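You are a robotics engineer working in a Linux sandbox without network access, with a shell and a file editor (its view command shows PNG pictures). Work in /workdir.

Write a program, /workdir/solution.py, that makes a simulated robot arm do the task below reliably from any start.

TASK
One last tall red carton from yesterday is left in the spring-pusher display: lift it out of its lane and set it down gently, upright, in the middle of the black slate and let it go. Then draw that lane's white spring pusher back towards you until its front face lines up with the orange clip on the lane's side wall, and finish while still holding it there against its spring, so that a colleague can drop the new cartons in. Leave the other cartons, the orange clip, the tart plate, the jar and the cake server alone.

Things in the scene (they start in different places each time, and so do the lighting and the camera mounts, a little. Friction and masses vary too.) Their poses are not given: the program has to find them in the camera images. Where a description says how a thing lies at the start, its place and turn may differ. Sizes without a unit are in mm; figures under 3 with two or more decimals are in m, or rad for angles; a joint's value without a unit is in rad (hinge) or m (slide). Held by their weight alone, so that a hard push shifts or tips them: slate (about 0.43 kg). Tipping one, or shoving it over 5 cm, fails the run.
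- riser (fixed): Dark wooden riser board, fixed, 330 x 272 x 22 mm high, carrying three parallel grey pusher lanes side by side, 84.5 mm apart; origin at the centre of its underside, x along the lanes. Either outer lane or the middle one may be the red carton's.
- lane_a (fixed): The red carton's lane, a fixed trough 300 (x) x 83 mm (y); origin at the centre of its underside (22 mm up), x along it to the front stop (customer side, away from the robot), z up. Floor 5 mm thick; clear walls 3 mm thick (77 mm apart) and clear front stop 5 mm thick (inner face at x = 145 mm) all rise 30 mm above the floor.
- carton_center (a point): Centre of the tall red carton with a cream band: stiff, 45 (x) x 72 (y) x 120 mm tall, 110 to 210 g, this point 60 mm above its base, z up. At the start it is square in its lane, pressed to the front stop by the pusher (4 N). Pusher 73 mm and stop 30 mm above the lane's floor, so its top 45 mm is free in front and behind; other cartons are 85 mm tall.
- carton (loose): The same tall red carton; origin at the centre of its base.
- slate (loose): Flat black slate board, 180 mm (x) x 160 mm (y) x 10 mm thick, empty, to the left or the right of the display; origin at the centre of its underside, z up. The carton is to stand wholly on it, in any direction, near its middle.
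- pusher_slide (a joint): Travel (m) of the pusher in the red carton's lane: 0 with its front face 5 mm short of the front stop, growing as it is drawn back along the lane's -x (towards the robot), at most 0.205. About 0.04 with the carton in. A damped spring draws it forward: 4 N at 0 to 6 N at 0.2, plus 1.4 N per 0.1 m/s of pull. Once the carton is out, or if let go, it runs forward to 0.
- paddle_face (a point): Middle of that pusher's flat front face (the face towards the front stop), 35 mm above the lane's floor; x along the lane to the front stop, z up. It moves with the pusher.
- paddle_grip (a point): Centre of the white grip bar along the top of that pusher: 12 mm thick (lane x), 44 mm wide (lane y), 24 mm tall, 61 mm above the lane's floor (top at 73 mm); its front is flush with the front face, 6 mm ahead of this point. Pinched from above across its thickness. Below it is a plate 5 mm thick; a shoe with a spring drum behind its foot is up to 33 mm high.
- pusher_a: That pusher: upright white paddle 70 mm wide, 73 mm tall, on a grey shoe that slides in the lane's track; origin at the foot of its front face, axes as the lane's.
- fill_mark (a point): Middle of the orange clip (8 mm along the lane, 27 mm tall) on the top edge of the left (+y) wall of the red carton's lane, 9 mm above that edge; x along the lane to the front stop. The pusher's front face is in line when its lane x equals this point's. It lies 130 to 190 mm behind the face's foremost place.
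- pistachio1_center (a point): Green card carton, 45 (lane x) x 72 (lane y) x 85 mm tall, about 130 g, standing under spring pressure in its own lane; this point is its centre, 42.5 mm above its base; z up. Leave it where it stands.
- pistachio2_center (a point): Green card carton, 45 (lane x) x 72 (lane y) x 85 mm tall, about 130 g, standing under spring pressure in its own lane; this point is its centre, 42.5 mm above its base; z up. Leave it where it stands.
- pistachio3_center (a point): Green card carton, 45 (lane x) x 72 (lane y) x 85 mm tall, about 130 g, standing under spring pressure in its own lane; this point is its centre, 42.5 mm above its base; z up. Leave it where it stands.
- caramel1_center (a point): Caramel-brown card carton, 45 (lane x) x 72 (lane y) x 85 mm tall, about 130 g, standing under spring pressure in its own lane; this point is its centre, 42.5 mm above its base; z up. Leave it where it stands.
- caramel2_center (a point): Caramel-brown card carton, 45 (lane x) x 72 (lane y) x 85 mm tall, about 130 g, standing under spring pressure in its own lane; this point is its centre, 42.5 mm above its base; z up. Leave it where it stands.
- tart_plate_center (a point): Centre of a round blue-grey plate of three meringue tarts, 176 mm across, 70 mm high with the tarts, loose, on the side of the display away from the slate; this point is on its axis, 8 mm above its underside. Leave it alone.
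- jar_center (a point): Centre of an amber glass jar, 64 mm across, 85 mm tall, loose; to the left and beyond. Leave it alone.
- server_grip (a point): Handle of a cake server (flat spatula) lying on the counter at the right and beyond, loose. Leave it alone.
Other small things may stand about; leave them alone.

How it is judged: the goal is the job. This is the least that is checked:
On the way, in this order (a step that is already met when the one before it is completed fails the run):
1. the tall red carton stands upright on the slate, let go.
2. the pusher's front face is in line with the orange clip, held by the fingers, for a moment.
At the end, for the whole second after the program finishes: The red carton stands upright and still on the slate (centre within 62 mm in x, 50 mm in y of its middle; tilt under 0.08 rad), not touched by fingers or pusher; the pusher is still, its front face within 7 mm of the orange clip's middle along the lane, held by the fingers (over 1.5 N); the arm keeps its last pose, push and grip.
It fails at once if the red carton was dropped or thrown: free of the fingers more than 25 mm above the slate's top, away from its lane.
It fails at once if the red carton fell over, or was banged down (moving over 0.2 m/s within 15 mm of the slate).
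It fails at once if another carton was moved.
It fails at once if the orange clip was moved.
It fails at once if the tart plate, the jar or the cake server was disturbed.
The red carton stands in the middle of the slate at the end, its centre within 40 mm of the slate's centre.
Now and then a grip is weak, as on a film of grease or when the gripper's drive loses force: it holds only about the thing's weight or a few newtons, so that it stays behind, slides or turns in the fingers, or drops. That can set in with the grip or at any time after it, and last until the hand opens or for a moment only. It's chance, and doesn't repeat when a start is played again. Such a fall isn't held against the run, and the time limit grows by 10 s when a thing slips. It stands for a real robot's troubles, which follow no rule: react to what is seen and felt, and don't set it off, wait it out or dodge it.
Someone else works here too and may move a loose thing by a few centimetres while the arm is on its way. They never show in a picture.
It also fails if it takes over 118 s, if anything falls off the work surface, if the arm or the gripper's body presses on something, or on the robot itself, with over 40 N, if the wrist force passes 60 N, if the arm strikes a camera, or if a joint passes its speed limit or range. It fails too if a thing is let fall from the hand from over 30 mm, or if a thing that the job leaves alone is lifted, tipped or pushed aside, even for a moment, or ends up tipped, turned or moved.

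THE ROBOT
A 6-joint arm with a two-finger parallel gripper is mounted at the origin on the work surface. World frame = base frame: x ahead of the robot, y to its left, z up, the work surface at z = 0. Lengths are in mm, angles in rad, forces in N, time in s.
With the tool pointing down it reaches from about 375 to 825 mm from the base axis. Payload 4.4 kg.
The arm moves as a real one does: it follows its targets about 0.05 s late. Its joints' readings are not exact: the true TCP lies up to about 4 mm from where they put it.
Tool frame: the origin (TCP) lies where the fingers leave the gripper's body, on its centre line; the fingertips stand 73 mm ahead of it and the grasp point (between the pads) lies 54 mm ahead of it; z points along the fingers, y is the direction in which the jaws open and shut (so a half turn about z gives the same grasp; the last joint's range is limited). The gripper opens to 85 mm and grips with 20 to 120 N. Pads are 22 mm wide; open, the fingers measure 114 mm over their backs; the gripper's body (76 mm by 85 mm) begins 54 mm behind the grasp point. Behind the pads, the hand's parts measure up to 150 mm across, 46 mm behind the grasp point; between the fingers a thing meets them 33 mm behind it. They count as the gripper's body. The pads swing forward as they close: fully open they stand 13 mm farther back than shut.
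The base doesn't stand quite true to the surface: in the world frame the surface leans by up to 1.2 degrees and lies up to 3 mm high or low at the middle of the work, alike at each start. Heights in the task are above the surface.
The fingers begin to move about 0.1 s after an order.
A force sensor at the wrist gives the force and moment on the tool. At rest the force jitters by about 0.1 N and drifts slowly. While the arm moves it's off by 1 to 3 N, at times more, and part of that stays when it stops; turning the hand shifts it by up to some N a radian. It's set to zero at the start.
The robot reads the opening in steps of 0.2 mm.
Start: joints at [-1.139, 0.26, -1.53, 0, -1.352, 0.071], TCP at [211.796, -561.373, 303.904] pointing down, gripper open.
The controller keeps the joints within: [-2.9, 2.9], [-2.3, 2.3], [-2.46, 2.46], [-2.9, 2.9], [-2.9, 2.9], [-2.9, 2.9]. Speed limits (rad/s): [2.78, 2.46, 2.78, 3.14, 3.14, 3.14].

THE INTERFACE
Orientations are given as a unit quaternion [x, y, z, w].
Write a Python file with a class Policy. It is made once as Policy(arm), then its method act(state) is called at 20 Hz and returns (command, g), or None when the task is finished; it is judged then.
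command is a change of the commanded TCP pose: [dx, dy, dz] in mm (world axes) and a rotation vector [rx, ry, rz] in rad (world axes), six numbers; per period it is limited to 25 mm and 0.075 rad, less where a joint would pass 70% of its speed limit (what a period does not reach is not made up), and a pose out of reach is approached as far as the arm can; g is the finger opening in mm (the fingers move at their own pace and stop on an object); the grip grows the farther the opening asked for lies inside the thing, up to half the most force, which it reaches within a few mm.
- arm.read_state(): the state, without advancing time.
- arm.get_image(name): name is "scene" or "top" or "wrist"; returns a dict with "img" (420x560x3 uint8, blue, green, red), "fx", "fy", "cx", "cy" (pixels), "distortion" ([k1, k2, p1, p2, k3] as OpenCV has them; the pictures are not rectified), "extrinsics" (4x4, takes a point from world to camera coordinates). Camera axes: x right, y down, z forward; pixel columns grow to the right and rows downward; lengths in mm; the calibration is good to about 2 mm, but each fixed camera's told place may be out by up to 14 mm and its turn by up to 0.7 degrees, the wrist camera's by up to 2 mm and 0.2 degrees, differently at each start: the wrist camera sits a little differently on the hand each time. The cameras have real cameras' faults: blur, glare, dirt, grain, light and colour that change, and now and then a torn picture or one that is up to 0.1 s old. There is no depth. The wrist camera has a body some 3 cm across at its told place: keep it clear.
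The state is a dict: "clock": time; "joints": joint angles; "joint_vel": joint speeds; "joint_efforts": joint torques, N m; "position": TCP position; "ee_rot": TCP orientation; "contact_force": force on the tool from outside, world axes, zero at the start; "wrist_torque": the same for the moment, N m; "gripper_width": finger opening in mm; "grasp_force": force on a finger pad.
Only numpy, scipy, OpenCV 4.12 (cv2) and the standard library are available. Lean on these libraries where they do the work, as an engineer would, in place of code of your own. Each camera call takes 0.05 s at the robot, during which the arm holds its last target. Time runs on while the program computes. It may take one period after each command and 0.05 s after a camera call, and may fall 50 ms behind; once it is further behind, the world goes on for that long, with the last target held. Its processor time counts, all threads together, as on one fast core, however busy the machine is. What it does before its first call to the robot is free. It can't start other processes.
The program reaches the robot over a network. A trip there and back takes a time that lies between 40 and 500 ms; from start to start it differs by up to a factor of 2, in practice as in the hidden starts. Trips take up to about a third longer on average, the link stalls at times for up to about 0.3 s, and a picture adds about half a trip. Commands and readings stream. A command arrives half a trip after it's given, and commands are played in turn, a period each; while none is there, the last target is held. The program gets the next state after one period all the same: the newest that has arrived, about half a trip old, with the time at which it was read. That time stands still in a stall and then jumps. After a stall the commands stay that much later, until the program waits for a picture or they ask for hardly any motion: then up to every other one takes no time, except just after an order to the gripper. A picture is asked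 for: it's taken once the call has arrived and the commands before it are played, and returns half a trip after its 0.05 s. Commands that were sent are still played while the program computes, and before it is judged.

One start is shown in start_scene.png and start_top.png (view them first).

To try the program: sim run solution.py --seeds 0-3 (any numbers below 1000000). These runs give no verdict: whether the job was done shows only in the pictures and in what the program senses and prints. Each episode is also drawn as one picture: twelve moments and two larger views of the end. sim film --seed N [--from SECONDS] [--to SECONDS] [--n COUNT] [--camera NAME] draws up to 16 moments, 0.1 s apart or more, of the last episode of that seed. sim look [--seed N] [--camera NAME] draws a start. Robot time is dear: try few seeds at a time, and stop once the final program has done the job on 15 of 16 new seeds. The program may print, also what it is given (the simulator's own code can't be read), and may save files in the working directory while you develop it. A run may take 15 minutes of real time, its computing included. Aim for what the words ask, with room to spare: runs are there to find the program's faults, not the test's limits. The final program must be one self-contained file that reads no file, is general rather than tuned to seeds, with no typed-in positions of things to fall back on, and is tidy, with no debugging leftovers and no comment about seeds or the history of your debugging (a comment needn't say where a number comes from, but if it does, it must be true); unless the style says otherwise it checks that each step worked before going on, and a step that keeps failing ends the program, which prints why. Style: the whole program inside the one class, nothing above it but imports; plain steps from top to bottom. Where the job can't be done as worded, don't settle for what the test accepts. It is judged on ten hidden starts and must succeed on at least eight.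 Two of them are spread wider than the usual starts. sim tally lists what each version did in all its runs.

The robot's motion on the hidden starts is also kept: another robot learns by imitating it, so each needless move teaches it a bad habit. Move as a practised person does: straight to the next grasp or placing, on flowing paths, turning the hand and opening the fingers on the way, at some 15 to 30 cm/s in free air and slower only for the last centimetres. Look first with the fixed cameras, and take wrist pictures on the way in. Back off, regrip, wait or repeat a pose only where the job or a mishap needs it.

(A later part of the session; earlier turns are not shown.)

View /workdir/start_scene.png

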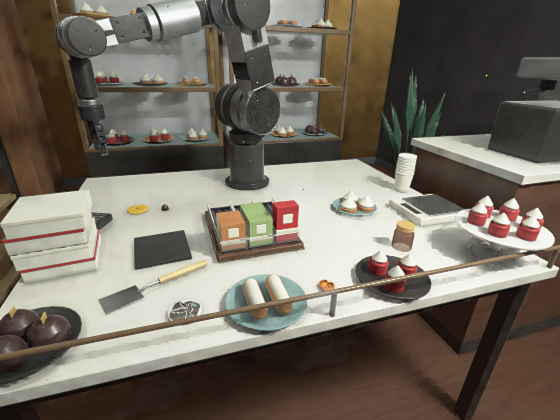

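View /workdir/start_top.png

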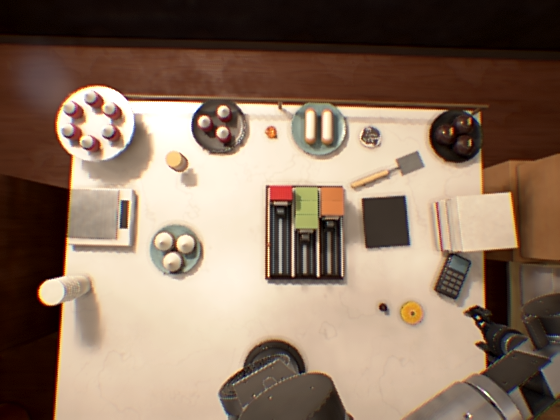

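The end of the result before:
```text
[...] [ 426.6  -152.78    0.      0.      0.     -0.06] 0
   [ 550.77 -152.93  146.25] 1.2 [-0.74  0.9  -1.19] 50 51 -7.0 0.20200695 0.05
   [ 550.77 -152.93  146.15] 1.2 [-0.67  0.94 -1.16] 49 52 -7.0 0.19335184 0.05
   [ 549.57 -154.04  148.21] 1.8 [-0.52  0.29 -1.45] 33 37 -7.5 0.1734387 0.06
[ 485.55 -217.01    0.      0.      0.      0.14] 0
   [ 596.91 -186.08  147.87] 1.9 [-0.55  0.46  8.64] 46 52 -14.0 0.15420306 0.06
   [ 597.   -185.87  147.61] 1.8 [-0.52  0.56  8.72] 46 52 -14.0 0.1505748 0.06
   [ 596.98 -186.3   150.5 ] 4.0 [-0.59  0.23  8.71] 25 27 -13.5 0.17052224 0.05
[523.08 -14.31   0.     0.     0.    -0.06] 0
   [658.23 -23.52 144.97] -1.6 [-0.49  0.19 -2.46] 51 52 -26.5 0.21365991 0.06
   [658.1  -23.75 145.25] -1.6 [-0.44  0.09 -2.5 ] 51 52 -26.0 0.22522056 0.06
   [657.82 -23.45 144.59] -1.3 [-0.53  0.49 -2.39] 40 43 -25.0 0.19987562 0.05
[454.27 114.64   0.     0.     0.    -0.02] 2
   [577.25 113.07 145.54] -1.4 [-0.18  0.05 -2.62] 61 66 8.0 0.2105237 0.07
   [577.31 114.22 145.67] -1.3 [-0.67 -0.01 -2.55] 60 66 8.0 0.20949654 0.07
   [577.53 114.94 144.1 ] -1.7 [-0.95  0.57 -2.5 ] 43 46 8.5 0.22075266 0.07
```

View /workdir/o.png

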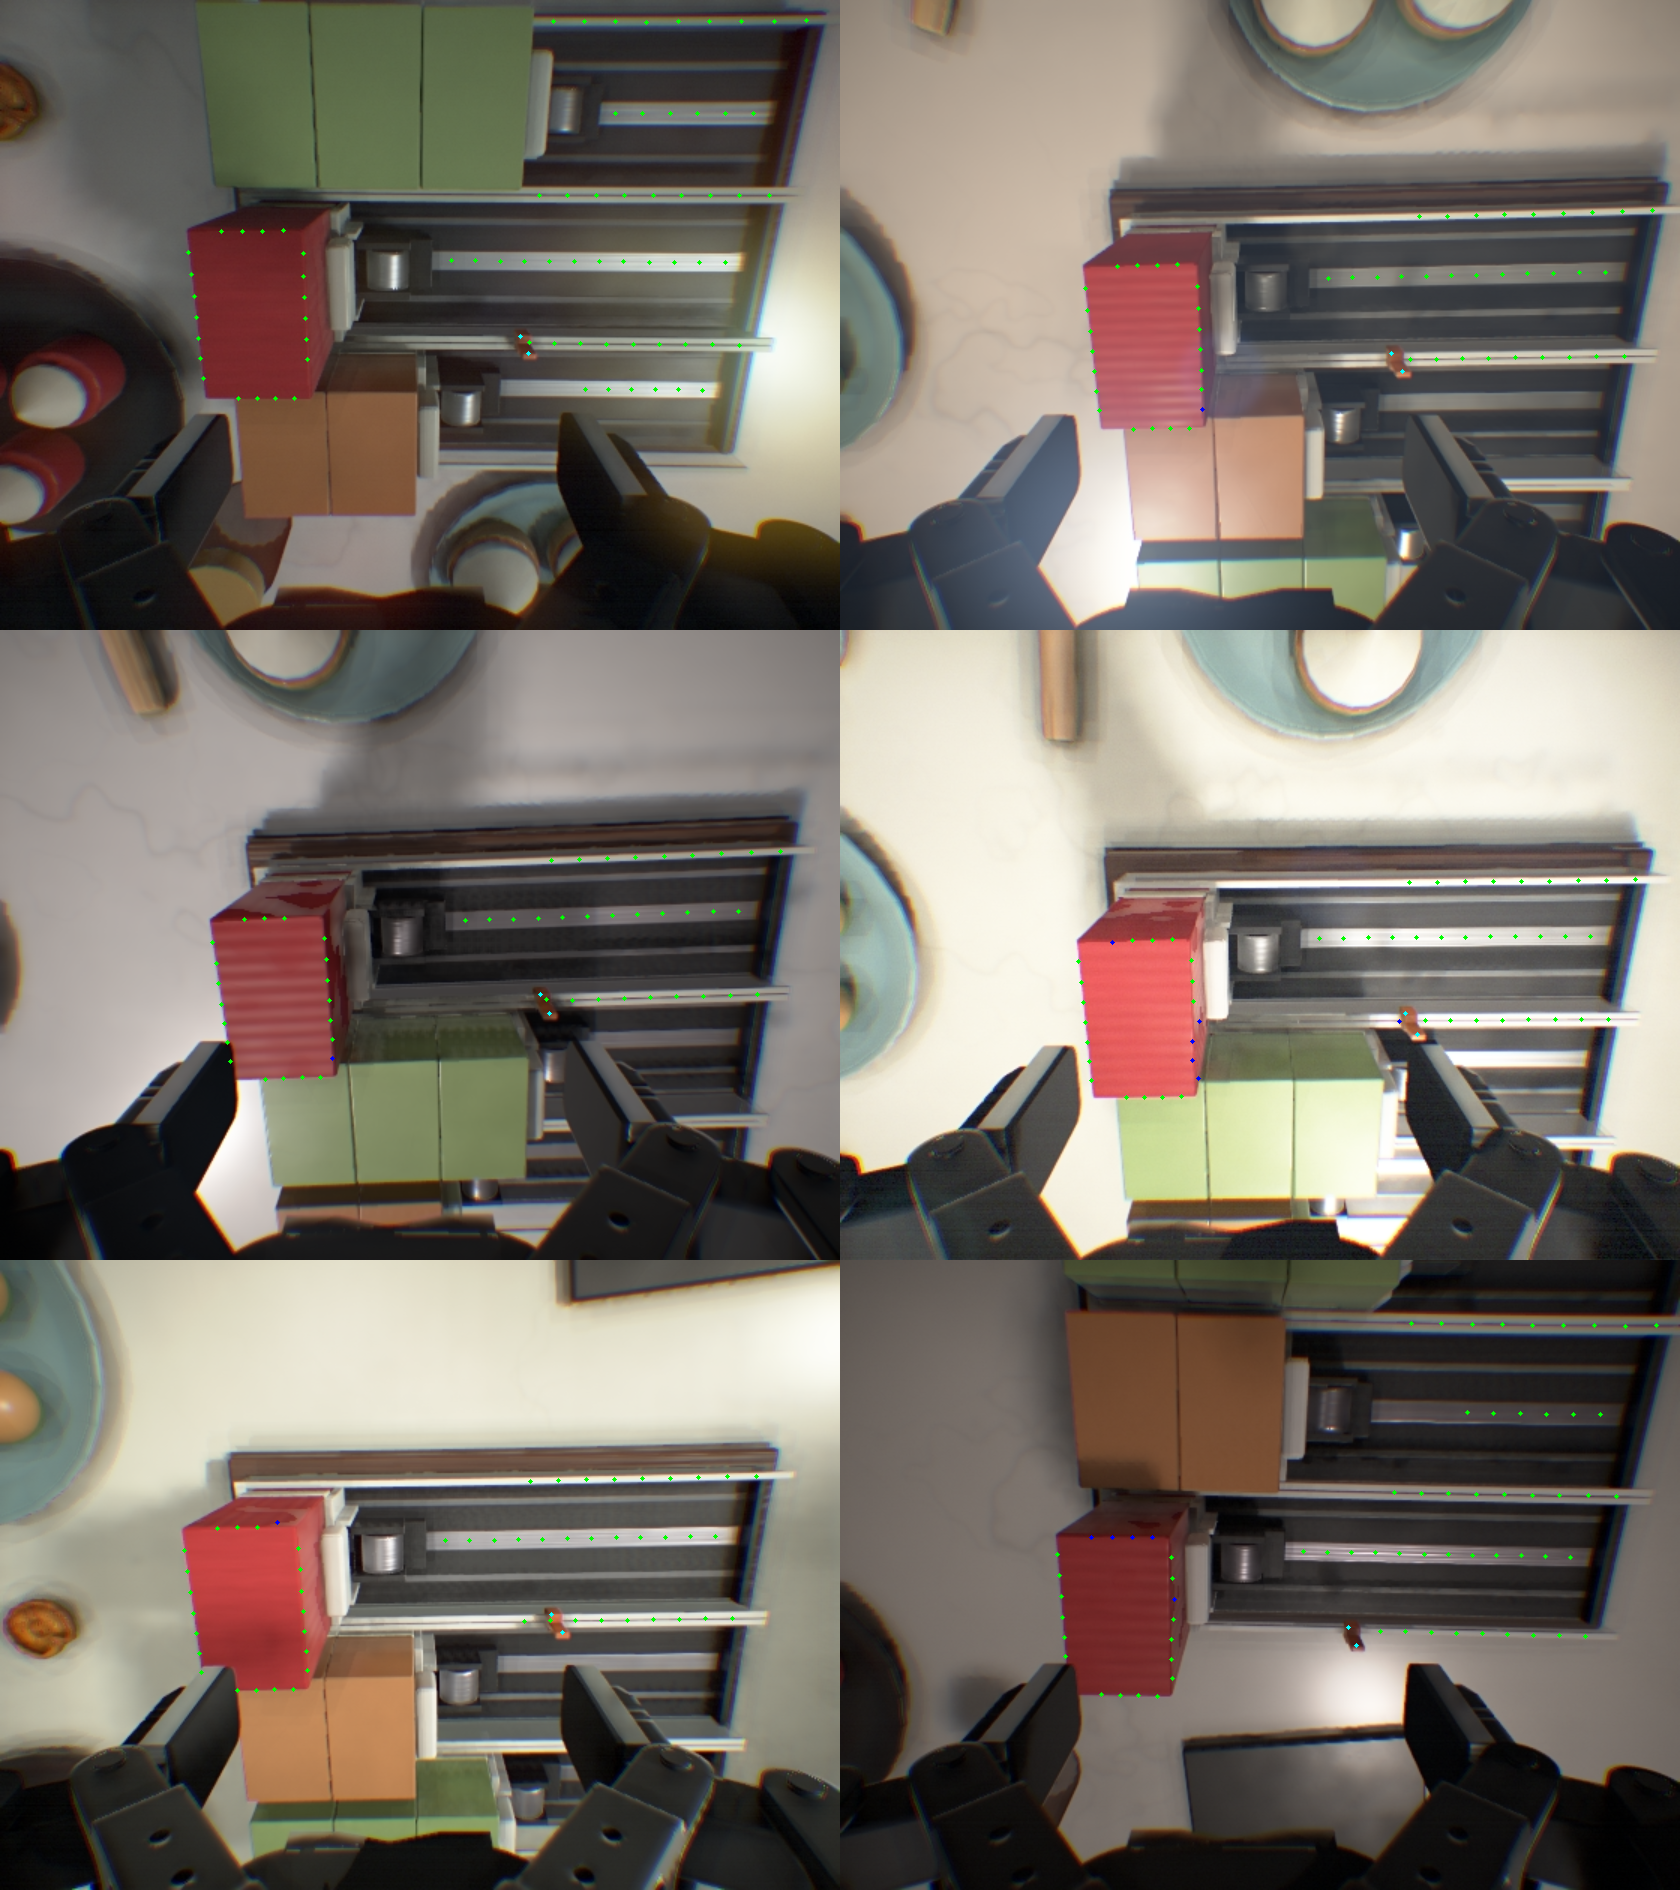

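```bash
cd /workdir; cat > v1.py <<'E'
import numpy as np, cv2, pickle, os
from scipy.spatial.transform import Rotation as R
from scipy.optimize import least_squares
from scipy import ndimage
E
sed -n '/^def project/,/^np.set_print/p' probe2.py >> v1.py
sed -n '/^def W/,/^    return p,(abs/p' t4.py >> v1.py
cat >> v1.py <<'E'
DOWN=R.from_matrix([[0,-1,0],[-1,0,0],[0,0,-1.]])
class Policy:
    def __init__(s,arm): s.arm=arm; s.gen=None; s.log=[]; s.tag=''
    def act(s,st):
        s.st=st
        if s.gen is None:
            s.p=st['position'].copy(); s.R=R.from_quat(st['ee_rot']); s.g=85; s.gen=s.run()
        s.log.append((st,s.p.copy(),s.g,s.tag))
        return next(s.gen,None)
    def move(s,legs,R1=None,stop=None,win=9):
        pts=np.array([s.p]+[l[0] for l in legs]); d=np.linalg.norm(np.diff(pts,axis=0),axis=1)
        T=np.r_[0,np.cumsum(d/[l[1] for l in legs]*20+1e-6)]
        t=np.arange(0,T[-1]+win+1)-win//2
        w=np.hanning(win+2)[1:-1];w/=w.sum()
        path=ndimage.convolve1d(np.stack([np.interp(t,T,c) for c in np.c_[pts,T/T[-1]].T],1),w,axis=0,mode='nearest')
        R0=s.R; rv=((R1 or R0)*R0.inv()).as_rotvec()
        for q in path:
            if stop and stop(): return
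            Q=R.from_rotvec(rv*q[3])*R0
            cmd=np.r_[q[:3]-s.p,(Q*s.R.inv()).as_rotvec()]; s.p,s.R=q[:3],Q
            yield cmd,s.g
    def wait(s,n):
        for i in range(n): yield np.zeros(6),s.g
    def run(s):
        out={}
        c=out['top']=s.arm.get_image('top')
        _,o,a,_=find_rect(c,np.array([560,0,22.]),(250,400),(330,272),4,np.arange(-.5,.51,.04))
        _,sl,sa,_=find_rect(c,np.array([560,0,10.]),(250,550),(180,160),4,np.arange(-.5,.51,.05))
        red=redness(c)
        I,J=np.mgrid[-12:13:4,-24:25:4]
        idx=np.argmax([sample(c,red,o+np.stack([I+122.5,J+y,0*I+125],-1)@rot(a).T).mean() for y in(-84.5,0,84.5)])
        o=o+rot(a)@[0,84.5*(idx-1),-22]; p0=np.r_[o,0,0,a]
        s.g=72
        yield from s.move([(W(p0,[85,0,295]),290)],R.from_euler('z',a)*DOWN,win=13)
        yield from s.wait(2)
        c=out['w1']=s.arm.get_image('wrist')
        p,n,m,clip,q=fit(c,p0,idx); print(p[:3],np.degrees(p[3:]),n,m,clip,q); out['p']=p;out['clip']=clip
        sl[:2]+=(p-p0)[:2]
        L=R.from_euler('xyz',p[3:]); s.tag='down'
        yield from s.move([(W(p,[121.5,0,235]),180),(W(p,[121.5,0,183]),120)],L*DOWN)
        s.g=35;s.tag='close'
        yield from s.wait(25)
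        out['w2']=s.arm.get_image('wrist')
        s.tag='lift'
        S=L.inv().apply(sl-p[:3]);S[2]=0;out['S']=S
        yield from s.move([(W(p,[121.5,0,305]),160),(W(p,S+[0,0,300]),250),(W(p,S+[0,0,225]),200)])
        yield from s.wait(2)
        out['w3']=s.arm.get_image('wrist');s.tag='lower'
        yield from s.move([(W(p,S+[0,0,174]),100)])
        yield from s.wait(12);s.tag='touch'
        f0=s.st['contact_force'][2]
        yield from s.move([(W(p,S+[0,0,155]),5)],stop=lambda:s.st['contact_force'][2]>f0+2.5,win=3)
        s.tag='touched'
        yield from s.wait(16)
        s.g=70;s.tag='open'
        yield from s.wait(10)
        yield from s.move([(W(p,S+[0,0,240]),160)])
        out['w4']=s.arm.get_image('wrist');s.g=40;s.tag='back'
        yield from s.move([(W(p,[133,0,240]),250),(W(p,[133,0,148]),130)])
        out['w5']=s.arm.get_image('wrist')
        s.g=5;s.tag='pinch'
        yield from s.wait(25);s.tag='pull'
        yield from s.move([(W(p,[clip-6,0,148]),110)])
        s.tag='hold'
        yield from s.wait(16)
        out['w6']=s.arm.get_image('wrist')
        out['log']=s.log
        pickle.dump(out,open('d/r%d.pkl'%(p[0]*10),'wb'));print('r%d'%(p[0]*10))
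E
sim run v1.py --seeds 0-2; cat > m3.py <<'E'
import pickle,glob,cv2,numpy as np
import matplotlib; matplotlib.use('Agg')
import matplotlib.pyplot as plt
E
python3 m3.py
```

```text
seed 0: stopped at 24.50 s: the force at the wrist passed 60 N (24.5 s, 0.1 s of it while the program computed)
  peaks (forces smoothed over 0.04 s; joint_speed as a share of its limit): {'wrist_N': 60.81, 'joint_speed': 0.21}
  printed:
    [ 474.54 -206.02    1.58] [-0.57  0.7   8.72] 48 50 -13.5 0.16771811
seed 1: stopped at 25.92 s: the force at the wrist passed 60 N (25.92 s, 0.09 s of it while the program computed)
  peaks (forces smoothed over 0.04 s; joint_speed as a share of its limit): {'wrist_N': 63.49, 'joint_speed': 0.24}
  printed:
    [548.21 124.34  -0.39] [-0.36  0.12 -1.63] 60 63 -5.0 0.18277289
seed 2: stopped at 24.61 s: the force at the wrist passed 60 N (24.61 s, 0.11 s of it while the program computed)
  peaks (forces smoothed over 0.04 s; joint_speed as a share of its limit): {'wrist_N': 60.06, 'joint_speed': 0.24}; upsets: ['slate was moved 19 mm at 10.7 s']
  printed:
    [ 454.89 -202.86    0.81] [-0.77  1.09  4.79] 50 56 0.5 0.16169234
seed 0 drawn, picture: /workdir/pics/film_21_0.png
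seed 1 drawn, picture: /workdir/pics/film_21_1.png
seed 2 drawn, picture: /workdir/pics/film_21_2.png
3 run
Traceback (most recent call last):
  File "/workdir/m3.py", line 2, in <module>
    import matplotlib; matplotlib.use('Agg')
    ^^^^^^^^^^^^^^^^^
ModuleNotFoundError: No module named 'matplotlib'
```

View /workdir/pics/film_21_0.png

```bash
cd /workdir; sim film --seed 0 --from 20 --to 24.5 --n 12 --camera wrist
```

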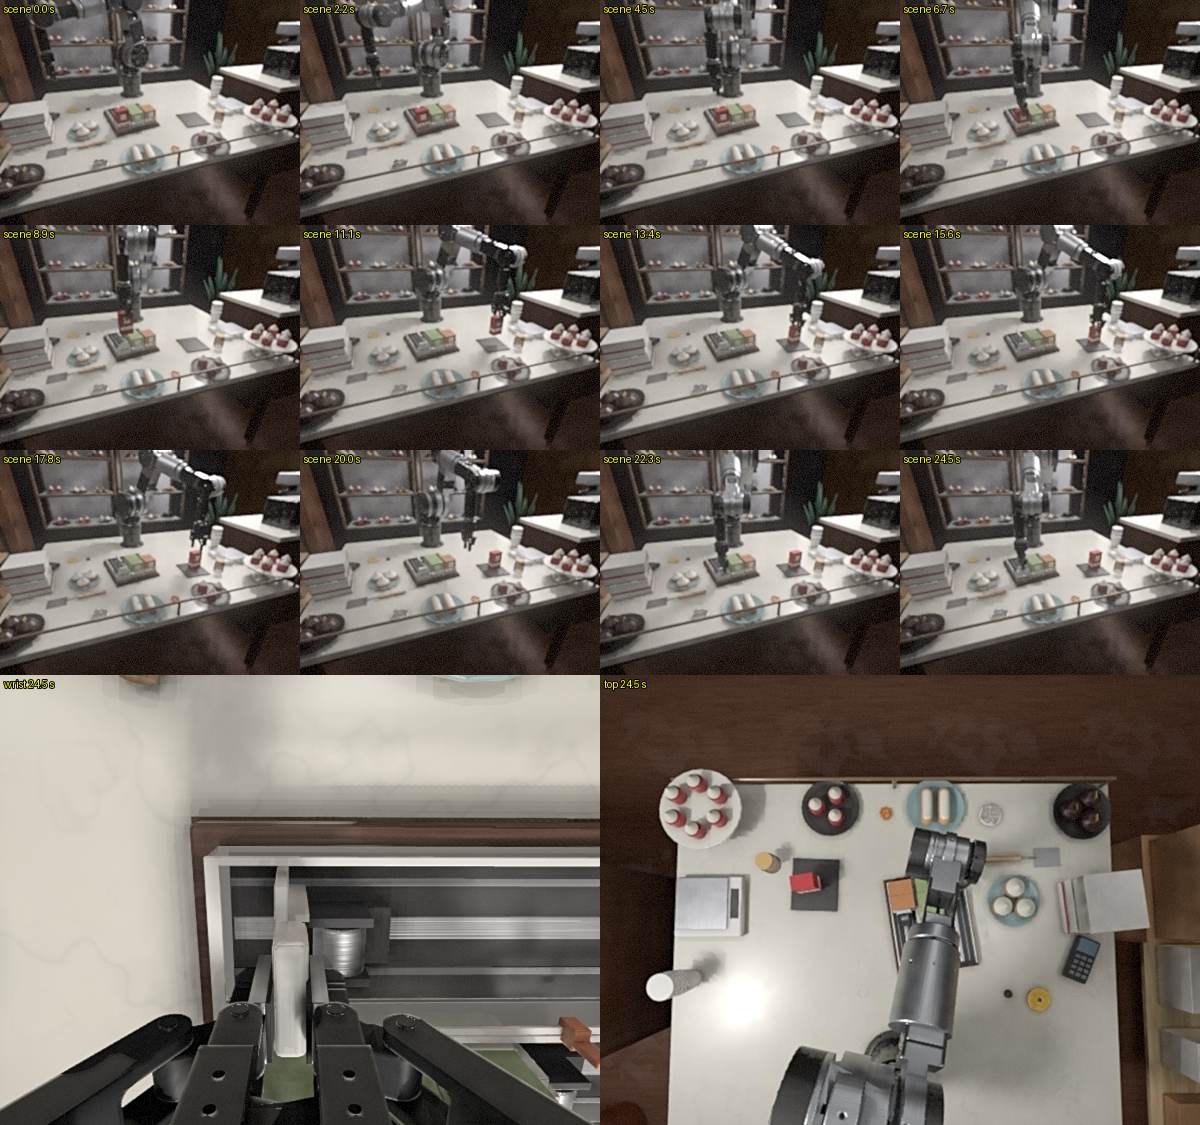

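```text
picture: /workdir/pics/part_0_0.png
```

```bash
cd /workdir; python3 - <<'E'
s=open('v1.py').read()
s=s.replace("        return next(s.gen,None)","        if s.tag in('pinch','pull'):\n            s.out['log']=s.log; pickle.dump(s.out,open('d/r%d.pkl'%(s.out['p'][0]),'wb'))\n        return next(s.gen,None)").replace("        out={}\n","        out=s.out={}\n").replace("(p[0]*10)","(p[0])")
open('v1.py','w').write(s)
E
sim run v1.py --seeds 0; cat > m3.py <<'E'
import pickle,glob,cv2,numpy as np,sys
from scipy.spatial.transform import Rotation as R
np.set_printoptions(precision=1,suppress=True,linewidth=200)
o=pickle.load(open(sys.argv[1],'rb'));p=o['p'];L=R.from_euler('xyz',p[3:]).inv()
for i,(st,c,g,tag) in enumerate(o['log']):
    if tag and tag!='back' and (i%2==0 or tag in('pull',)) and (len(sys.argv)<3 or tag in sys.argv[2:]): print(tag,round(st['clock'],2),L.apply(c-p[:3]),L.apply(st['position']-p[:3]),L.apply(st['contact_force']),(L.apply(st['wrist_torque'])*100).round(),g,round(st['gripper_width'],1),round(st['grasp_force'],1))
im=[o.get('w%d'%k,o['w1'])['img'] for k in range(1,7)]
cv2.imwrite('o.png',np.vstack([np.hstack(im[:3]),np.hstack(im[3:])]))
E
python3 m3.py d/r474.pkl
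```

View /workdir/o.png

```text
seed 0: stopped at 24.50 s: the force at the wrist passed 60 N (24.5 s, 0.11 s of it while the program computed)
  peaks (forces smoothed over 0.04 s; joint_speed as a share of its limit): {'wrist_N': 60.03, 'joint_speed': 0.21}
  printed:
    [ 474.58 -206.04    1.55] [-0.59  0.68  8.7 ] 48 50 -13.5 0.1672361
seed 0 drawn, picture: /workdir/pics/film_22_0.png
1 run
down 3.9 [ 90.7 -16.6 294.4] [ 91.1 -16.1 296. ] [ 0.1 -0.4 -0.4] [ 1. -1.  0.] 72 71.9 0.0
down 4.04 [ 91.1 -16.3 293.6] [ 91.3 -16.2 296.3] [ 0.1  0.1 -0. ] [1. 1. 2.] 72 71.9 0.0
down 4.17 [ 93.6 -15.  288.8] [ 91.3 -16.2 295.8] [-0.1 -0.2 -0.1] [-1. -2.  2.] 72 71.9 0.0
down 4.23 [ 99.2 -12.  278. ] [ 91.2 -16.3 295.3] [ 0.2 -0.2 -0.1] [ 2. -1.  0.] 72 71.9 0.0
down 4.33 [106.8  -7.9 263.4] [ 91.  -16.5 294.9] [ 0.  -0.  -0.1] [1. 1. 0.] 72 71.9 0.0
down 4.47 [114.1  -4.  248.2] [ 91.  -16.5 294.8] [ 0.   0.  -0.3] [-1. -1. -1.] 72 71.9 0.0
down 4.52 [119.1  -1.3 234. ] [ 91.  -16.5 294.7] [ 0.1 -0.  -0.2] [-1. -0. -0.] 72 71.9 0.0
down 4.6 [121.2  -0.2 221.1] [ 90.9 -16.5 293.3] [0.4 0.2 0.3] [ 1.  0. -1.] 72 71.9 0.0
down 4.76 [121.5  -0.  208.9] [ 95.  -15.6 284.2] [-1.1 -0.4  0.1] [-0.  6.  1.] 72 71.9 0.0
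down 4.81 [121.5  -0.  197.4] [ 97.4 -15.3 281.5] [-1.  -1.2  0.4] [-2.  4. -0.] 72 71.9 0.0
down 4.91 [121.5  -0.  188.5] [106.5 -11.5 271.2] [ 0.9 -0.7  0.9] [-1. -0.  0.] 72 71.9 0.0
down 5.03 [121.5  -0.  184.1] [117.2  -4.5 249.7] [ 0.8 -0.3 -0.5] [ 2. -4.  0.] 72 71.9 0.0
down 5.14 [121.5  -0.  183. ] [121.8  -0.6 229.5] [-1.2 -0.2 -2.3] [ 2. -3. -0.] 72 71.9 0.0
down 5.24 [121.5  -0.  183. ] [122.    0.5 214.3] [ 0.4 -0.9 -0.3] [ 1. -3.  1.] 72 71.9 0.0
close 5.34 [121.5  -0.  183. ] [121.3   0.4 204. ] [ 0.1 -0.1 -0. ] [2. 0. 1.] 35 71.9 0.0
close 5.39 [121.5  -0.  183. ] [121.3   0.2 199.9] [-0.2  0.5 -0.5] [ 1. -0. -1.] 35 71.9 0.0
close 5.47 [121.5  -0.  183. ] [121.4  -0.1 193.7] [-0.1 -0.1  0.1] [-0. -2. -0.] 35 71.9 0.0
close 5.66 [121.5  -0.  183. ] [121.1  -0.2 183.3] [ 0.4  0.1 -0.3] [ 1. -1.  0.] 35 71.9 0.0
close 5.7 [121.5  -0.  183. ] [121.   -0.2 182.5] [ 0.  -0.  -0.1] [-0. -1. -1.] 35 71.9 0.0
close 5.8 [121.5  -0.  183. ] [121.   -0.2 182.2] [ 0.1 -0.  -0.2] [ 2. -2. -1.] 35 71.9 0.0
close 5.95 [121.5  -0.  183. ] [121.   -0.2 182.2] [ 0.3 -0.1 -0.1] [-0. -3. -0.] 35 55.4 0.0
close 5.97 [121.5  -0.  183. ] [121.   -0.2 182.2] [0.2 0.  0.1] [ 1. -3. -0.] 35 51.5 0.0
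close 6.07 [121.5  -0.  183. ] [121.6  -0.4 182.5] [ 2.4  6.9 39.4] [ 120. -103.   -1.] 35 44.3 57.8
close 6.25 [121.5  -0.  183. ] [121.6  -0.4 182.5] [ 2.3  7.  40.2] [120. -99.  -1.] 35 44.3 57.8
close 6.37 [121.5  -0.  183. ] [121.6  -0.4 182.5] [ 2.3  6.9 40.2] [119. -99.  -2.] 35 44.3 57.8
close 6.41 [121.5  -0.  183. ] [121.6  -0.4 182.5] [ 2.4  7.  40.1] [119. -98.  -1.] 35 44.3 57.8
lift 7.36 [121.5  -0.  183. ] [121.6  -0.4 182.5] [ 2.4  6.8 40.1] [119. -98.  -1.] 35 44.3 57.8
lift 7.43 [121.5  -0.  183.9] [121.6  -0.4 182.5] [ 2.4  6.9 40.3] [119. -99.  -2.] 35 44.3 57.8
lift 7.52 [121.5  -0.  188.8] [121.6  -0.4 182.5] [ 2.4  6.9 40.2] [121. -98.  -1.] 35 44.3 57.8
lift 7.63 [121.5  -0.  199.9] [121.6  -0.4 182.5] [ 2.4  6.8 40.3] [120. -98.  -1.] 35 44.3 57.8
lift 7.72 [121.5  -0.  215. ] [121.6  -0.4 182.5] [ 2.2  6.8 40.3] [ 120. -100.   -2.] 35 44.3 57.8
lift 7.83 [121.5   0.  231. ] [121.6  -0.4 182.5] [ 2.3  6.9 40.1] [120. -98.  -2.] 35 44.3 57.8
lift 7.94 [121.5  -0.  247. ] [121.5  -0.4 182.6] [ 3.3  4.  15.2] [  65. -106.   -2.] 35 44.3 58.6
lift 8.02 [121.5   0.  263. ] [121.2  -0.3 183.6] [ 6.  -1.3 -3.8] [ -15. -153.   -2.] 35 44.3 61.4
lift 8.07 [121.5   0.2 278.9] [118.8   0.6 186. ] [ 5.1  0.4 -4.8] [ -10. -148.    0.] 35 44.3 61.4
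lift 8.26 [122.    3.4 292.8] [118.8   0.4 210.8] [ 4.5 -0.6 -3.7] [   2. -105.    1.] 35 44.3 61.5
lift 8.35 [123.6  14.6 301.4] [120.5   0.  229.5] [ 2.3 -1.  -2. ] [  2. -96.  -2.] 35 44.3 61.5
lift 8.45 [126.5  34.5 304.3] [122.1  -0.5 249.9] [ 2.8 -0.1 -2. ] [   2. -104.   -0.] 35 44.3 61.5
lift 8.53 [130.   58.8 304.4] [122.   -0.5 263. ] [ 0.   1.1 -1.7] [ 0. -0.  0.] 35 44.3 61.4
lift 8.66 [133.6  83.5 304.1] [121.4  -0.3 282.9] [-0.  -1.7 -2.3] [-2.  0.  1.] 35 44.3 61.4
lift 8.75 [137.1 108.2 303.8] [122.2   2.1 294.8] [ 0.8 -0.9 -0.7] [-5.  1. -0.] 35 44.3 61.4
lift 8.85 [140.7 133.  303.6] [124.9  12.  303.7] [-1.4 -0.6 -3. ] [-8.  6. -1.] 35 44.3 61.4
lift 8.93 [144.3 157.7 303.3] [129.8  27.6 309.5] [-0.6  1.4 -0.3] [ 12. -10.  -1.] 35 44.3 61.4
lift 9.03 [147.9 182.5 303.1] [132.4  49.6 310.9] [ 0.  -1.7  1. ] [-3. -2. -1.] 35 44.3 61.4
lift 9.14 [151.4 207.2 302.8] [134.   77.9 309.4] [ 0.6 -0.2 -0.7] [ 0. -1. -1.] 35 44.3 61.4
lift 9.25 [155.  232.  302.5] [136.  101.1 309.2] [-0.  -0.1 -1.1] [ 1.  0. -1.] 35 44.3 61.4
lift 9.32 [158.6 256.7 302.3] [137.9 112.9 309. ] [ 0.6 -1.4 -1.3] [-10.  -2.  -0.] 35 44.3 61.4
lift 9.39 [162.1 281.4 302. ] [140.3 127.9 308.1] [-0.9 -0.8 -0.6] [-2. -1.  0.] 35 44.3 61.4
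lift 9.54 [165.7 306.2 301.7] [145.3 166.2 306.9] [ 0.6  0.  -2.8] [ 3. -3. -1.] 35 44.3 61.4
lift 9.65 [169.3 330.9 301.5] [149.2 193.1 307. ] [ 1.2 -1.2 -1.1] [ 1. -4.  1.] 35 44.3 61.4
lift 9.75 [172.9 355.7 301.2] [152.  217.7 307.3] [ 0.1 -0.7 -1.4] [ 1. -2. -0.] 35 44.3 61.4
lift 9.83 [176.4 380.4 300.9] [153.5 238.1 307.3] [ 0.3  0.3 -0.9] [ 1. -4. -1.] 35 44.3 61.4
lift 9.94 [180.  405.1 300.7] [155.8 264.6 306.5] [-0.4  0.9 -2.4] [2. 0. 0.] 35 44.3 61.4
lift 10.04 [183.5 429.7 300.2] [159.8 289.2 306.3] [ 0.3  0.7 -1.8] [ 0. -2.  1.] 35 44.3 61.4
lift 10.16 [186.6 450.8 297.1] [165.  318.3 305.9] [-0.2  1.3 -2.6] [ 1. -1. -1.] 35 44.3 61.4
lift 10.25 [188.4 463.5 287.2] [169.  341.  305.5] [-1.4  0.6 -1.3] [ 2. -2. -0.] 35 44.3 61.4
lift 10.35 [189.  467.6 270.5] [172.8 365.8 305.1] [-0.  -1.2 -2.2] [ 1. -1. -1.] 35 44.3 61.4
lift 10.38 [189.1 467.9 251.3] [173.6 371.9 305.1] [-0.  -0.7 -1.9] [1. 0. 1.] 35 44.3 61.4
lift 10.47 [189.1 467.9 235.7] [177.2 396.6 304.9] [ 0.7 -0.3 -0.9] [ 2. -1.  1.] 35 44.3 61.4
lift 10.63 [189.1 467.9 227.3] [183.  435.3 304.3] [ 0.9 -1.4 -1. ] [ 3. -0.  0.] 35 44.3 61.4
lift 10.76 [189.1 467.9 225.1] [186.5 459.7 298.3] [-0.5  0.4  1. ] [12. -4.  0.] 35 44.3 61.4
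lift 10.85 [189.1 467.9 225. ] [189.6 468.4 285.7] [-0.3  0.3 -1.2] [11. -3.  1.] 35 44.3 61.4
lift 10.93 [189.1 467.9 225. ] [192.2 470.2 270.8] [ 0.9 -0.6 -1.4] [ 5. -6.  1.] 35 44.3 61.4
lower 11.82 [189.1 467.9 224.9] [189.  467.6 224.5] [ 0.3 -0.1 -1.6] [ 3. -2. -0.] 35 44.3 61.4
lower 11.92 [189.1 467.9 223.4] [189.  467.6 224.5] [ 0.2 -0.1 -1.4] [ 2. -2. -0.] 35 44.3 61.4
lower 12.03 [189.1 467.9 218.4] [189.  467.6 224.5] [ 0.2 -0.1 -1.4] [ 1. -2. -1.] 35 44.3 61.4
lower 12.13 [189.1 467.9 209.9] [189.  467.6 224.5] [ 0.1  0.  -1.6] [ 2. -2.  1.] 35 44.3 61.4
lower 12.23 [189.1 467.9 200. ] [189.  467.6 224.7] [ 0.2  0.2 -1.4] [ 1. -1.  0.] 35 44.3 61.4
lower 12.32 [189.1 467.9 190.1] [189.1 467.6 225.3] [ 0.1  0.3 -1.3] [ 3. -3.  0.] 35 44.3 61.4
lower 12.43 [189.1 467.9 181.4] [190.1 468.  225.5] [-0.1  0.3 -1.2] [1. 0. 1.] 35 44.3 61.4
lower 12.53 [189.1 467.9 176. ] [191.4 468.5 224.1] [ 0.3  0.9 -0.4] [ 1. -2. -0.] 35 44.3 61.4
lower 12.63 [189.1 467.9 174.2] [190.7 468.3 219.1] [-0.7  0.2 -0.2] [-1.  2. -0.] 35 44.3 61.4
lower 12.73 [189.1 467.9 174. ] [190.6 468.4 209.4] [-0.1 -0.4 -0.6] [ 2. -2. -0.] 35 44.3 61.4
lower 12.82 [189.1 467.9 174. ] [189.6 468.  196.9] [-0.  -0.  -1.5] [ 2. -0.  0.] 35 44.3 61.4
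lower 12.91 [189.1 467.9 174. ] [188.6 467.7 185.5] [ 0.1 -0.2 -2.3] [ 1. -2. -0.] 35 44.3 61.4
lower 13.01 [189.1 467.9 174. ] [187.7 467.4 175.4] [ 0.2 -0.8 -2.1] [ 0. -3.  0.] 35 44.3 61.4
lower 13.11 [189.1 467.9 174. ] [187.7 467.2 171.3] [ 0.2  0.3 -2.1] [ 2. -3.  1.] 35 44.3 61.4
lower 13.22 [189.1 467.9 174. ] [188.2 467.  171.2] [-0.1 -0.2 -1.4] [ 2. -4. -1.] 35 44.3 61.4
lower 13.34 [189.1 467.9 174. ] [188.2 467.  171.2] [ 0.1  0.1 -1.3] [-1. -3. -0.] 35 44.3 61.4
touch 13.41 [189.1 467.9 174. ] [188.2 467.  171.3] [ 0.1 -0.2 -1.6] [ 1. -1.  1.] 35 44.3 61.4
touch 13.51 [189.1 467.9 173.8] [188.4 467.1 172. ] [ 0.1  0.2 -1.4] [ 1. -2. -1.] 35 44.3 61.4
touch 13.57 [189.1 467.9 173.3] [188.6 467.1 172.8] [ 0.2 -0.1 -1.6] [ 1. -2.  0.] 35 44.3 61.4
touch 13.68 [189.1 467.9 172.8] [188.8 467.2 173.9] [ 0.2  0.1 -1.3] [ 3. -0. -0.] 35 44.3 61.4
touch 13.83 [189.1 467.9 172.3] [189.  467.3 174.5] [ 0.  -0.  -1.5] [ 2. -2. -1.] 35 44.3 61.4
touch 13.91 [189.1 467.9 171.8] [189.  467.3 174.5] [ 0.2 -0.  -1.3] [ 1. -1.  1.] 35 44.3 61.4
touch 14.01 [189.1 467.9 171.3] [189.  467.3 174.5] [ 0.1  0.1 -1.4] [ 1. -2. -1.] 35 44.3 61.4
touch 14.11 [189.1 467.9 170.8] [189.  467.3 174.5] [-0.6 -0.2 -1.3] [-2.  7. -1.] 35 44.3 61.4
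touch 14.22 [189.1 467.9 170.3] [189.6 467.5 174.5] [ 0.2  0.2 -1.5] [ 0. -2.  0.] 35 44.3 61.4
touch 14.32 [189.1 467.9 169.8] [189.8 467.6 174.5] [ 0.3  0.1 -1.5] [ 0. -2.  2.] 35 44.3 61.4
touch 14.43 [189.1 467.9 169.3] [190.  467.7 174.5] [ 0.1 -0.1 -1.5] [-0. -2.  1.] 35 44.3 61.4
touch 14.54 [189.1 467.9 168.8] [190.3 467.8 174.5] [ 0.1 -0.2 -1.4] [ 1. -1. -0.] 35 44.3 61.4
touch 14.64 [189.1 467.9 168.3] [190.5 467.9 174.4] [ 0.  -0.3 -1.5] [ 1. -1.  1.] 35 44.3 61.4
touch 14.72 [189.1 467.9 167.8] [190.6 467.9 173.7] [ 0.  -0.3 -1.4] [ 1. -1.  2.] 35 44.3 61.4
touch 14.8 [189.1 467.9 167.3] [190.4 467.8 172.7] [ 0.  -0.1 -1.3] [-0. -2. -0.] 35 44.3 61.4
touch 14.92 [189.1 467.9 166.8] [189.8 467.6 170.7] [ 0.1 -0.4 -1.7] [-1. -2. -0.] 35 44.3 61.4
touch 15.02 [189.1 467.9 166.3] [189.1 467.4 169.2] [-0.3 -0.2 -1.7] [ 3. -2.  0.] 35 44.3 61.4
touch 15.12 [189.1 467.9 165.8] [189.  467.3 168.6] [ 0.1 -0.  -1.4] [ 0. -1.  0.] 35 44.3 61.4
touch 15.23 [189.1 467.9 165.3] [189.2 467.4 168.4] [ 0.2 -0.3 -1.4] [ 1. -1.  0.] 35 44.3 61.4
touch 15.33 [189.1 467.9 164.8] [189.4 467.5 168.2] [ 0.1  0.  -1.5] [ 1. -1.  1.] 35 44.3 61.4
touch 15.43 [189.1 467.9 164.3] [189.5 467.5 168. ] [-2.5  0.4 13.7] [ 6. 40. -1.] 35 44.3 62.7
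touched 15.54 [189.1 467.9 164.3] [189.5 467.5 168. ] [-2.8  0.4 17.4] [ 8. 45. -2.] 35 44.3 63.1
touched 15.62 [189.1 467.9 164.3] [189.6 467.6 168. ] [-3.7 -0.7 18.2] [-16.  81.  -5.] 35 44.3 63.2
touched 15.72 [189.1 467.9 164.3] [189.9 467.7 168. ] [-4.1 -1.4 18. ] [-30.  84.  -6.] 35 44.3 63.3
touched 15.82 [189.1 467.9 164.3] [190.1 467.7 167.9] [-6.  -1.6 30.1] [-35. 121.  -7.] 35 44.3 64.2
touched 15.93 [189.1 467.9 164.3] [190.1 467.7 167.9] [-6.8 -1.3 41.7] [-30. 134.  -8.] 35 44.3 65.4
touched 16.03 [189.1 467.9 164.3] [190.1 467.7 167.9] [-7.  -1.4 41.6] [-29. 134.  -7.] 35 44.3 65.4
touched 16.12 [189.1 467.9 164.3] [190.1 467.7 167.9] [-6.8 -1.3 41.4] [-29. 134.  -8.] 35 44.3 65.4
touched 16.22 [189.1 467.9 164.3] [190.1 467.7 167.9] [-7.  -1.3 41.7] [-30. 133.  -8.] 35 44.3 65.4
open 16.32 [189.1 467.9 164.3] [190.1 467.7 167.9] [-7.1 -1.2 41.5] [-31. 133.  -8.] 70 44.3 65.4
open 16.32 [189.1 467.9 164.3] [190.1 467.7 167.9] [-7.1 -1.4 41.6] [-30. 134.  -7.] 70 44.3 65.4
open 16.43 [189.1 467.9 164.3] [190.1 467.7 167.9] [-7.  -1.2 41.6] [-29. 133.  -8.] 70 44.3 65.4
open 16.55 [189.1 467.9 164.3] [190.1 467.7 167.9] [-7.1 -1.1 41.6] [-31. 133.  -7.] 70 44.3 65.4
open 16.73 [189.1 467.9 164.3] [190.1 467.7 167.9] [-7.  -1.2 41.7] [-30. 133.  -8.] 70 44.3 65.4
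open 16.8 [189.1 467.9 164.4] [190.1 467.7 167.9] [-6.9 -1.3 41.7] [-30. 132.  -7.] 70 44.3 65.4
open 16.9 [189.1 467.9 166.9] [190.1 467.8 166.6] [ 0.7 -0.2 -0.3] [-1. -3. -0.] 70 55.0 0.0
open 17.01 [189.1 467.9 174.9] [189.1 467.4 164.8] [ 0.2 -0.3  0.1] [ 0. -2. -1.] 70 69.4 0.0
open 17.11 [189.1 467.9 188.4] [188.9 467.3 164. ] [0.1 0.2 0.4] [ 0. -0.  0.] 70 69.9 0.0
open 17.21 [189.1 467.9 204.2] [188.9 467.3 164. ] [ 0.3  0.  -0.1] [ 0. -1.  0.] 70 69.9 0.0
open 17.31 [189.1 467.9 219.7] [188.9 467.3 164. ] [0. 0. 0.] [ 1. -2. -0.] 70 69.9 0.0
open 17.44 [189.1 467.9 231.9] [188.9 467.3 164. ] [ 0.1 -0.   0.1] [ 1. -3.  1.] 70 69.9 0.0
open 17.54 [189.1 467.9 238.3] [186.6 466.4 164.7] [ 0.6  0.7 -1.3] [ 2. -3.  1.] 70 69.9 0.0
open 17.64 [189.1 467.9 239.9] [183.2 465.1 172.9] [ 0.6  0.6 -1.9] [-1.  0. -0.] 70 69.9 0.0
open 17.74 [189.1 467.9 240. ] [185.4 465.8 193.1] [-0.9 -0.4 -0.7] [-0.  0. -0.] 70 69.9 0.0
pinch 22.15 [133.   0. 148.] [132.1   0.2 145.7] [-0.   0.2 -0.1] [-0. -1. -1.] 5 39.9 0.0
pinch 22.42 [133.   0. 148.] [132.7   0.1 147.6] [ 0.   0.1 -0. ] [ 1. -1.  0.] 5 39.9 0.0
pinch 22.48 [133.   0. 148.] [132.9   0.1 148.2] [-0.  -0.2  0.2] [ 2. -1. -1.] 5 39.9 0.0
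pinch 22.58 [133.   0. 148.] [133.    0.  148.6] [ 0.2  0.1 -0. ] [ 0. -1.  1.] 5 39.9 0.0
pinch 22.72 [133.   0. 148.] [133.    0.  148.6] [ 0.1 -0.1  0.1] [ 1. -3. -1.] 5 39.9 0.0
pinch 22.82 [133.   0. 148.] [133.    0.  148.6] [ 0.3  0.4 -0.4] [ 1. -2. -1.] 5 29.3 0.0
pinch 22.89 [133.   0. 148.] [133.    0.  148.6] [ 0.3  0.  -0. ] [ 1. -1. -0.] 5 19.1 0.0
pinch 22.92 [133.   0. 148.] [133.1   0.  148.6] [7.1 0.2 0.6] [   8. -107.   -2.] 5 15.5 2.2
pinch 23.02 [133.   0. 148.] [133.1   0.  148.8] [3.6 1.7 7.5] [  34. -134.  -21.] 5 11.0 60.9
pinch 23.19 [133.   0. 148.] [133.1   0.  148.8] [3.7 1.3 1.7] [  30. -131.  -20.] 5 11.0 59.9
pinch 23.29 [133.   0. 148.] [133.1   0.  148.8] [3.8 1.5 1.5] [  31. -131.  -20.] 5 11.0 59.9
pinch 23.4 [133.   0. 148.] [133.1   0.  148.8] [3.7 1.4 1.6] [  32. -130.  -21.] 5 11.0 59.9
pull 23.52 [133.   0. 148.] [133.1  -0.  148.8] [3.5 1.6 1.5] [  31. -130.  -20.] 5 11.0 59.9
pull 23.57 [132.9   0.  148. ] [133.1   0.  148.8] [3.7 1.4 1.5] [  33. -131.  -20.] 5 11.0 59.9
pull 23.62 [132.4   0.  148. ] [133.1   0.  148.8] [3.5 1.5 1.4] [  33. -131.  -19.] 5 11.0 59.9
pull 23.67 [131.2  -0.  148. ] [133.1   0.  148.8] [3.6 1.4 1.3] [  32. -131.  -20.] 5 11.0 59.9
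pull 23.72 [129.  -0. 148.] [133.1   0.  148.8] [3.6 1.6 1.5] [  32. -132.  -19.] 5 11.0 59.9
pull 23.77 [125.7  -0.  148. ] [133.1   0.  148.8] [3.6 1.4 1.5] [  32. -129.  -18.] 5 11.0 59.9
pull 23.8 [121.4  -0.  148. ] [133.1  -0.  148.9] [3.6 1.4 1.6] [  31. -131.  -17.] 5 11.0 59.9
pull 23.85 [116.4   0.  148. ] [133.1  -0.  148.9] [3.6 1.5 1.5] [  32. -131.  -19.] 5 11.0 59.9
pull 23.9 [111.   0. 148.] [133.1   0.  148.8] [3.7 1.5 1.6] [  31. -130.  -20.] 5 11.0 59.9
pull 23.91 [105.5   0.  148. ] [133.1   0.  148.8] [3.8 1.2 1.6] [  32. -130.  -21.] 5 11.0 59.9
pull 23.96 [100.   0. 148.] [133.1   0.  148.9] [3.9 1.5 1.5] [  32. -130.  -21.] 5 11.0 59.9
pull 24.01 [ 94.5  -0.  148. ] [133.1  -0.  148.9] [3.3 1.3 1.7] [  31. -130.  -20.] 5 11.0 59.9
pull 24.05 [ 89.   0. 148.] [133.1   0.  148.8] [3.7 1.4 1.1] [  31. -130.  -20.] 5 11.0 59.9
pull 24.06 [ 83.5  -0.  148. ] [133.1   0.  148.8] [3.6 1.3 0.4] [  31. -130.  -21.] 5 11.0 59.8
pull 24.06 [ 78.  -0. 148.] [133.1   0.  148.8] [3.6 1.3 0.4] [  31. -130.  -21.] 5 11.0 59.8
pull 24.06 [ 72.5  -0.  148. ] [133.1   0.  148.8] [3.6 1.3 0.4] [  31. -130.  -21.] 5 11.0 59.8
```

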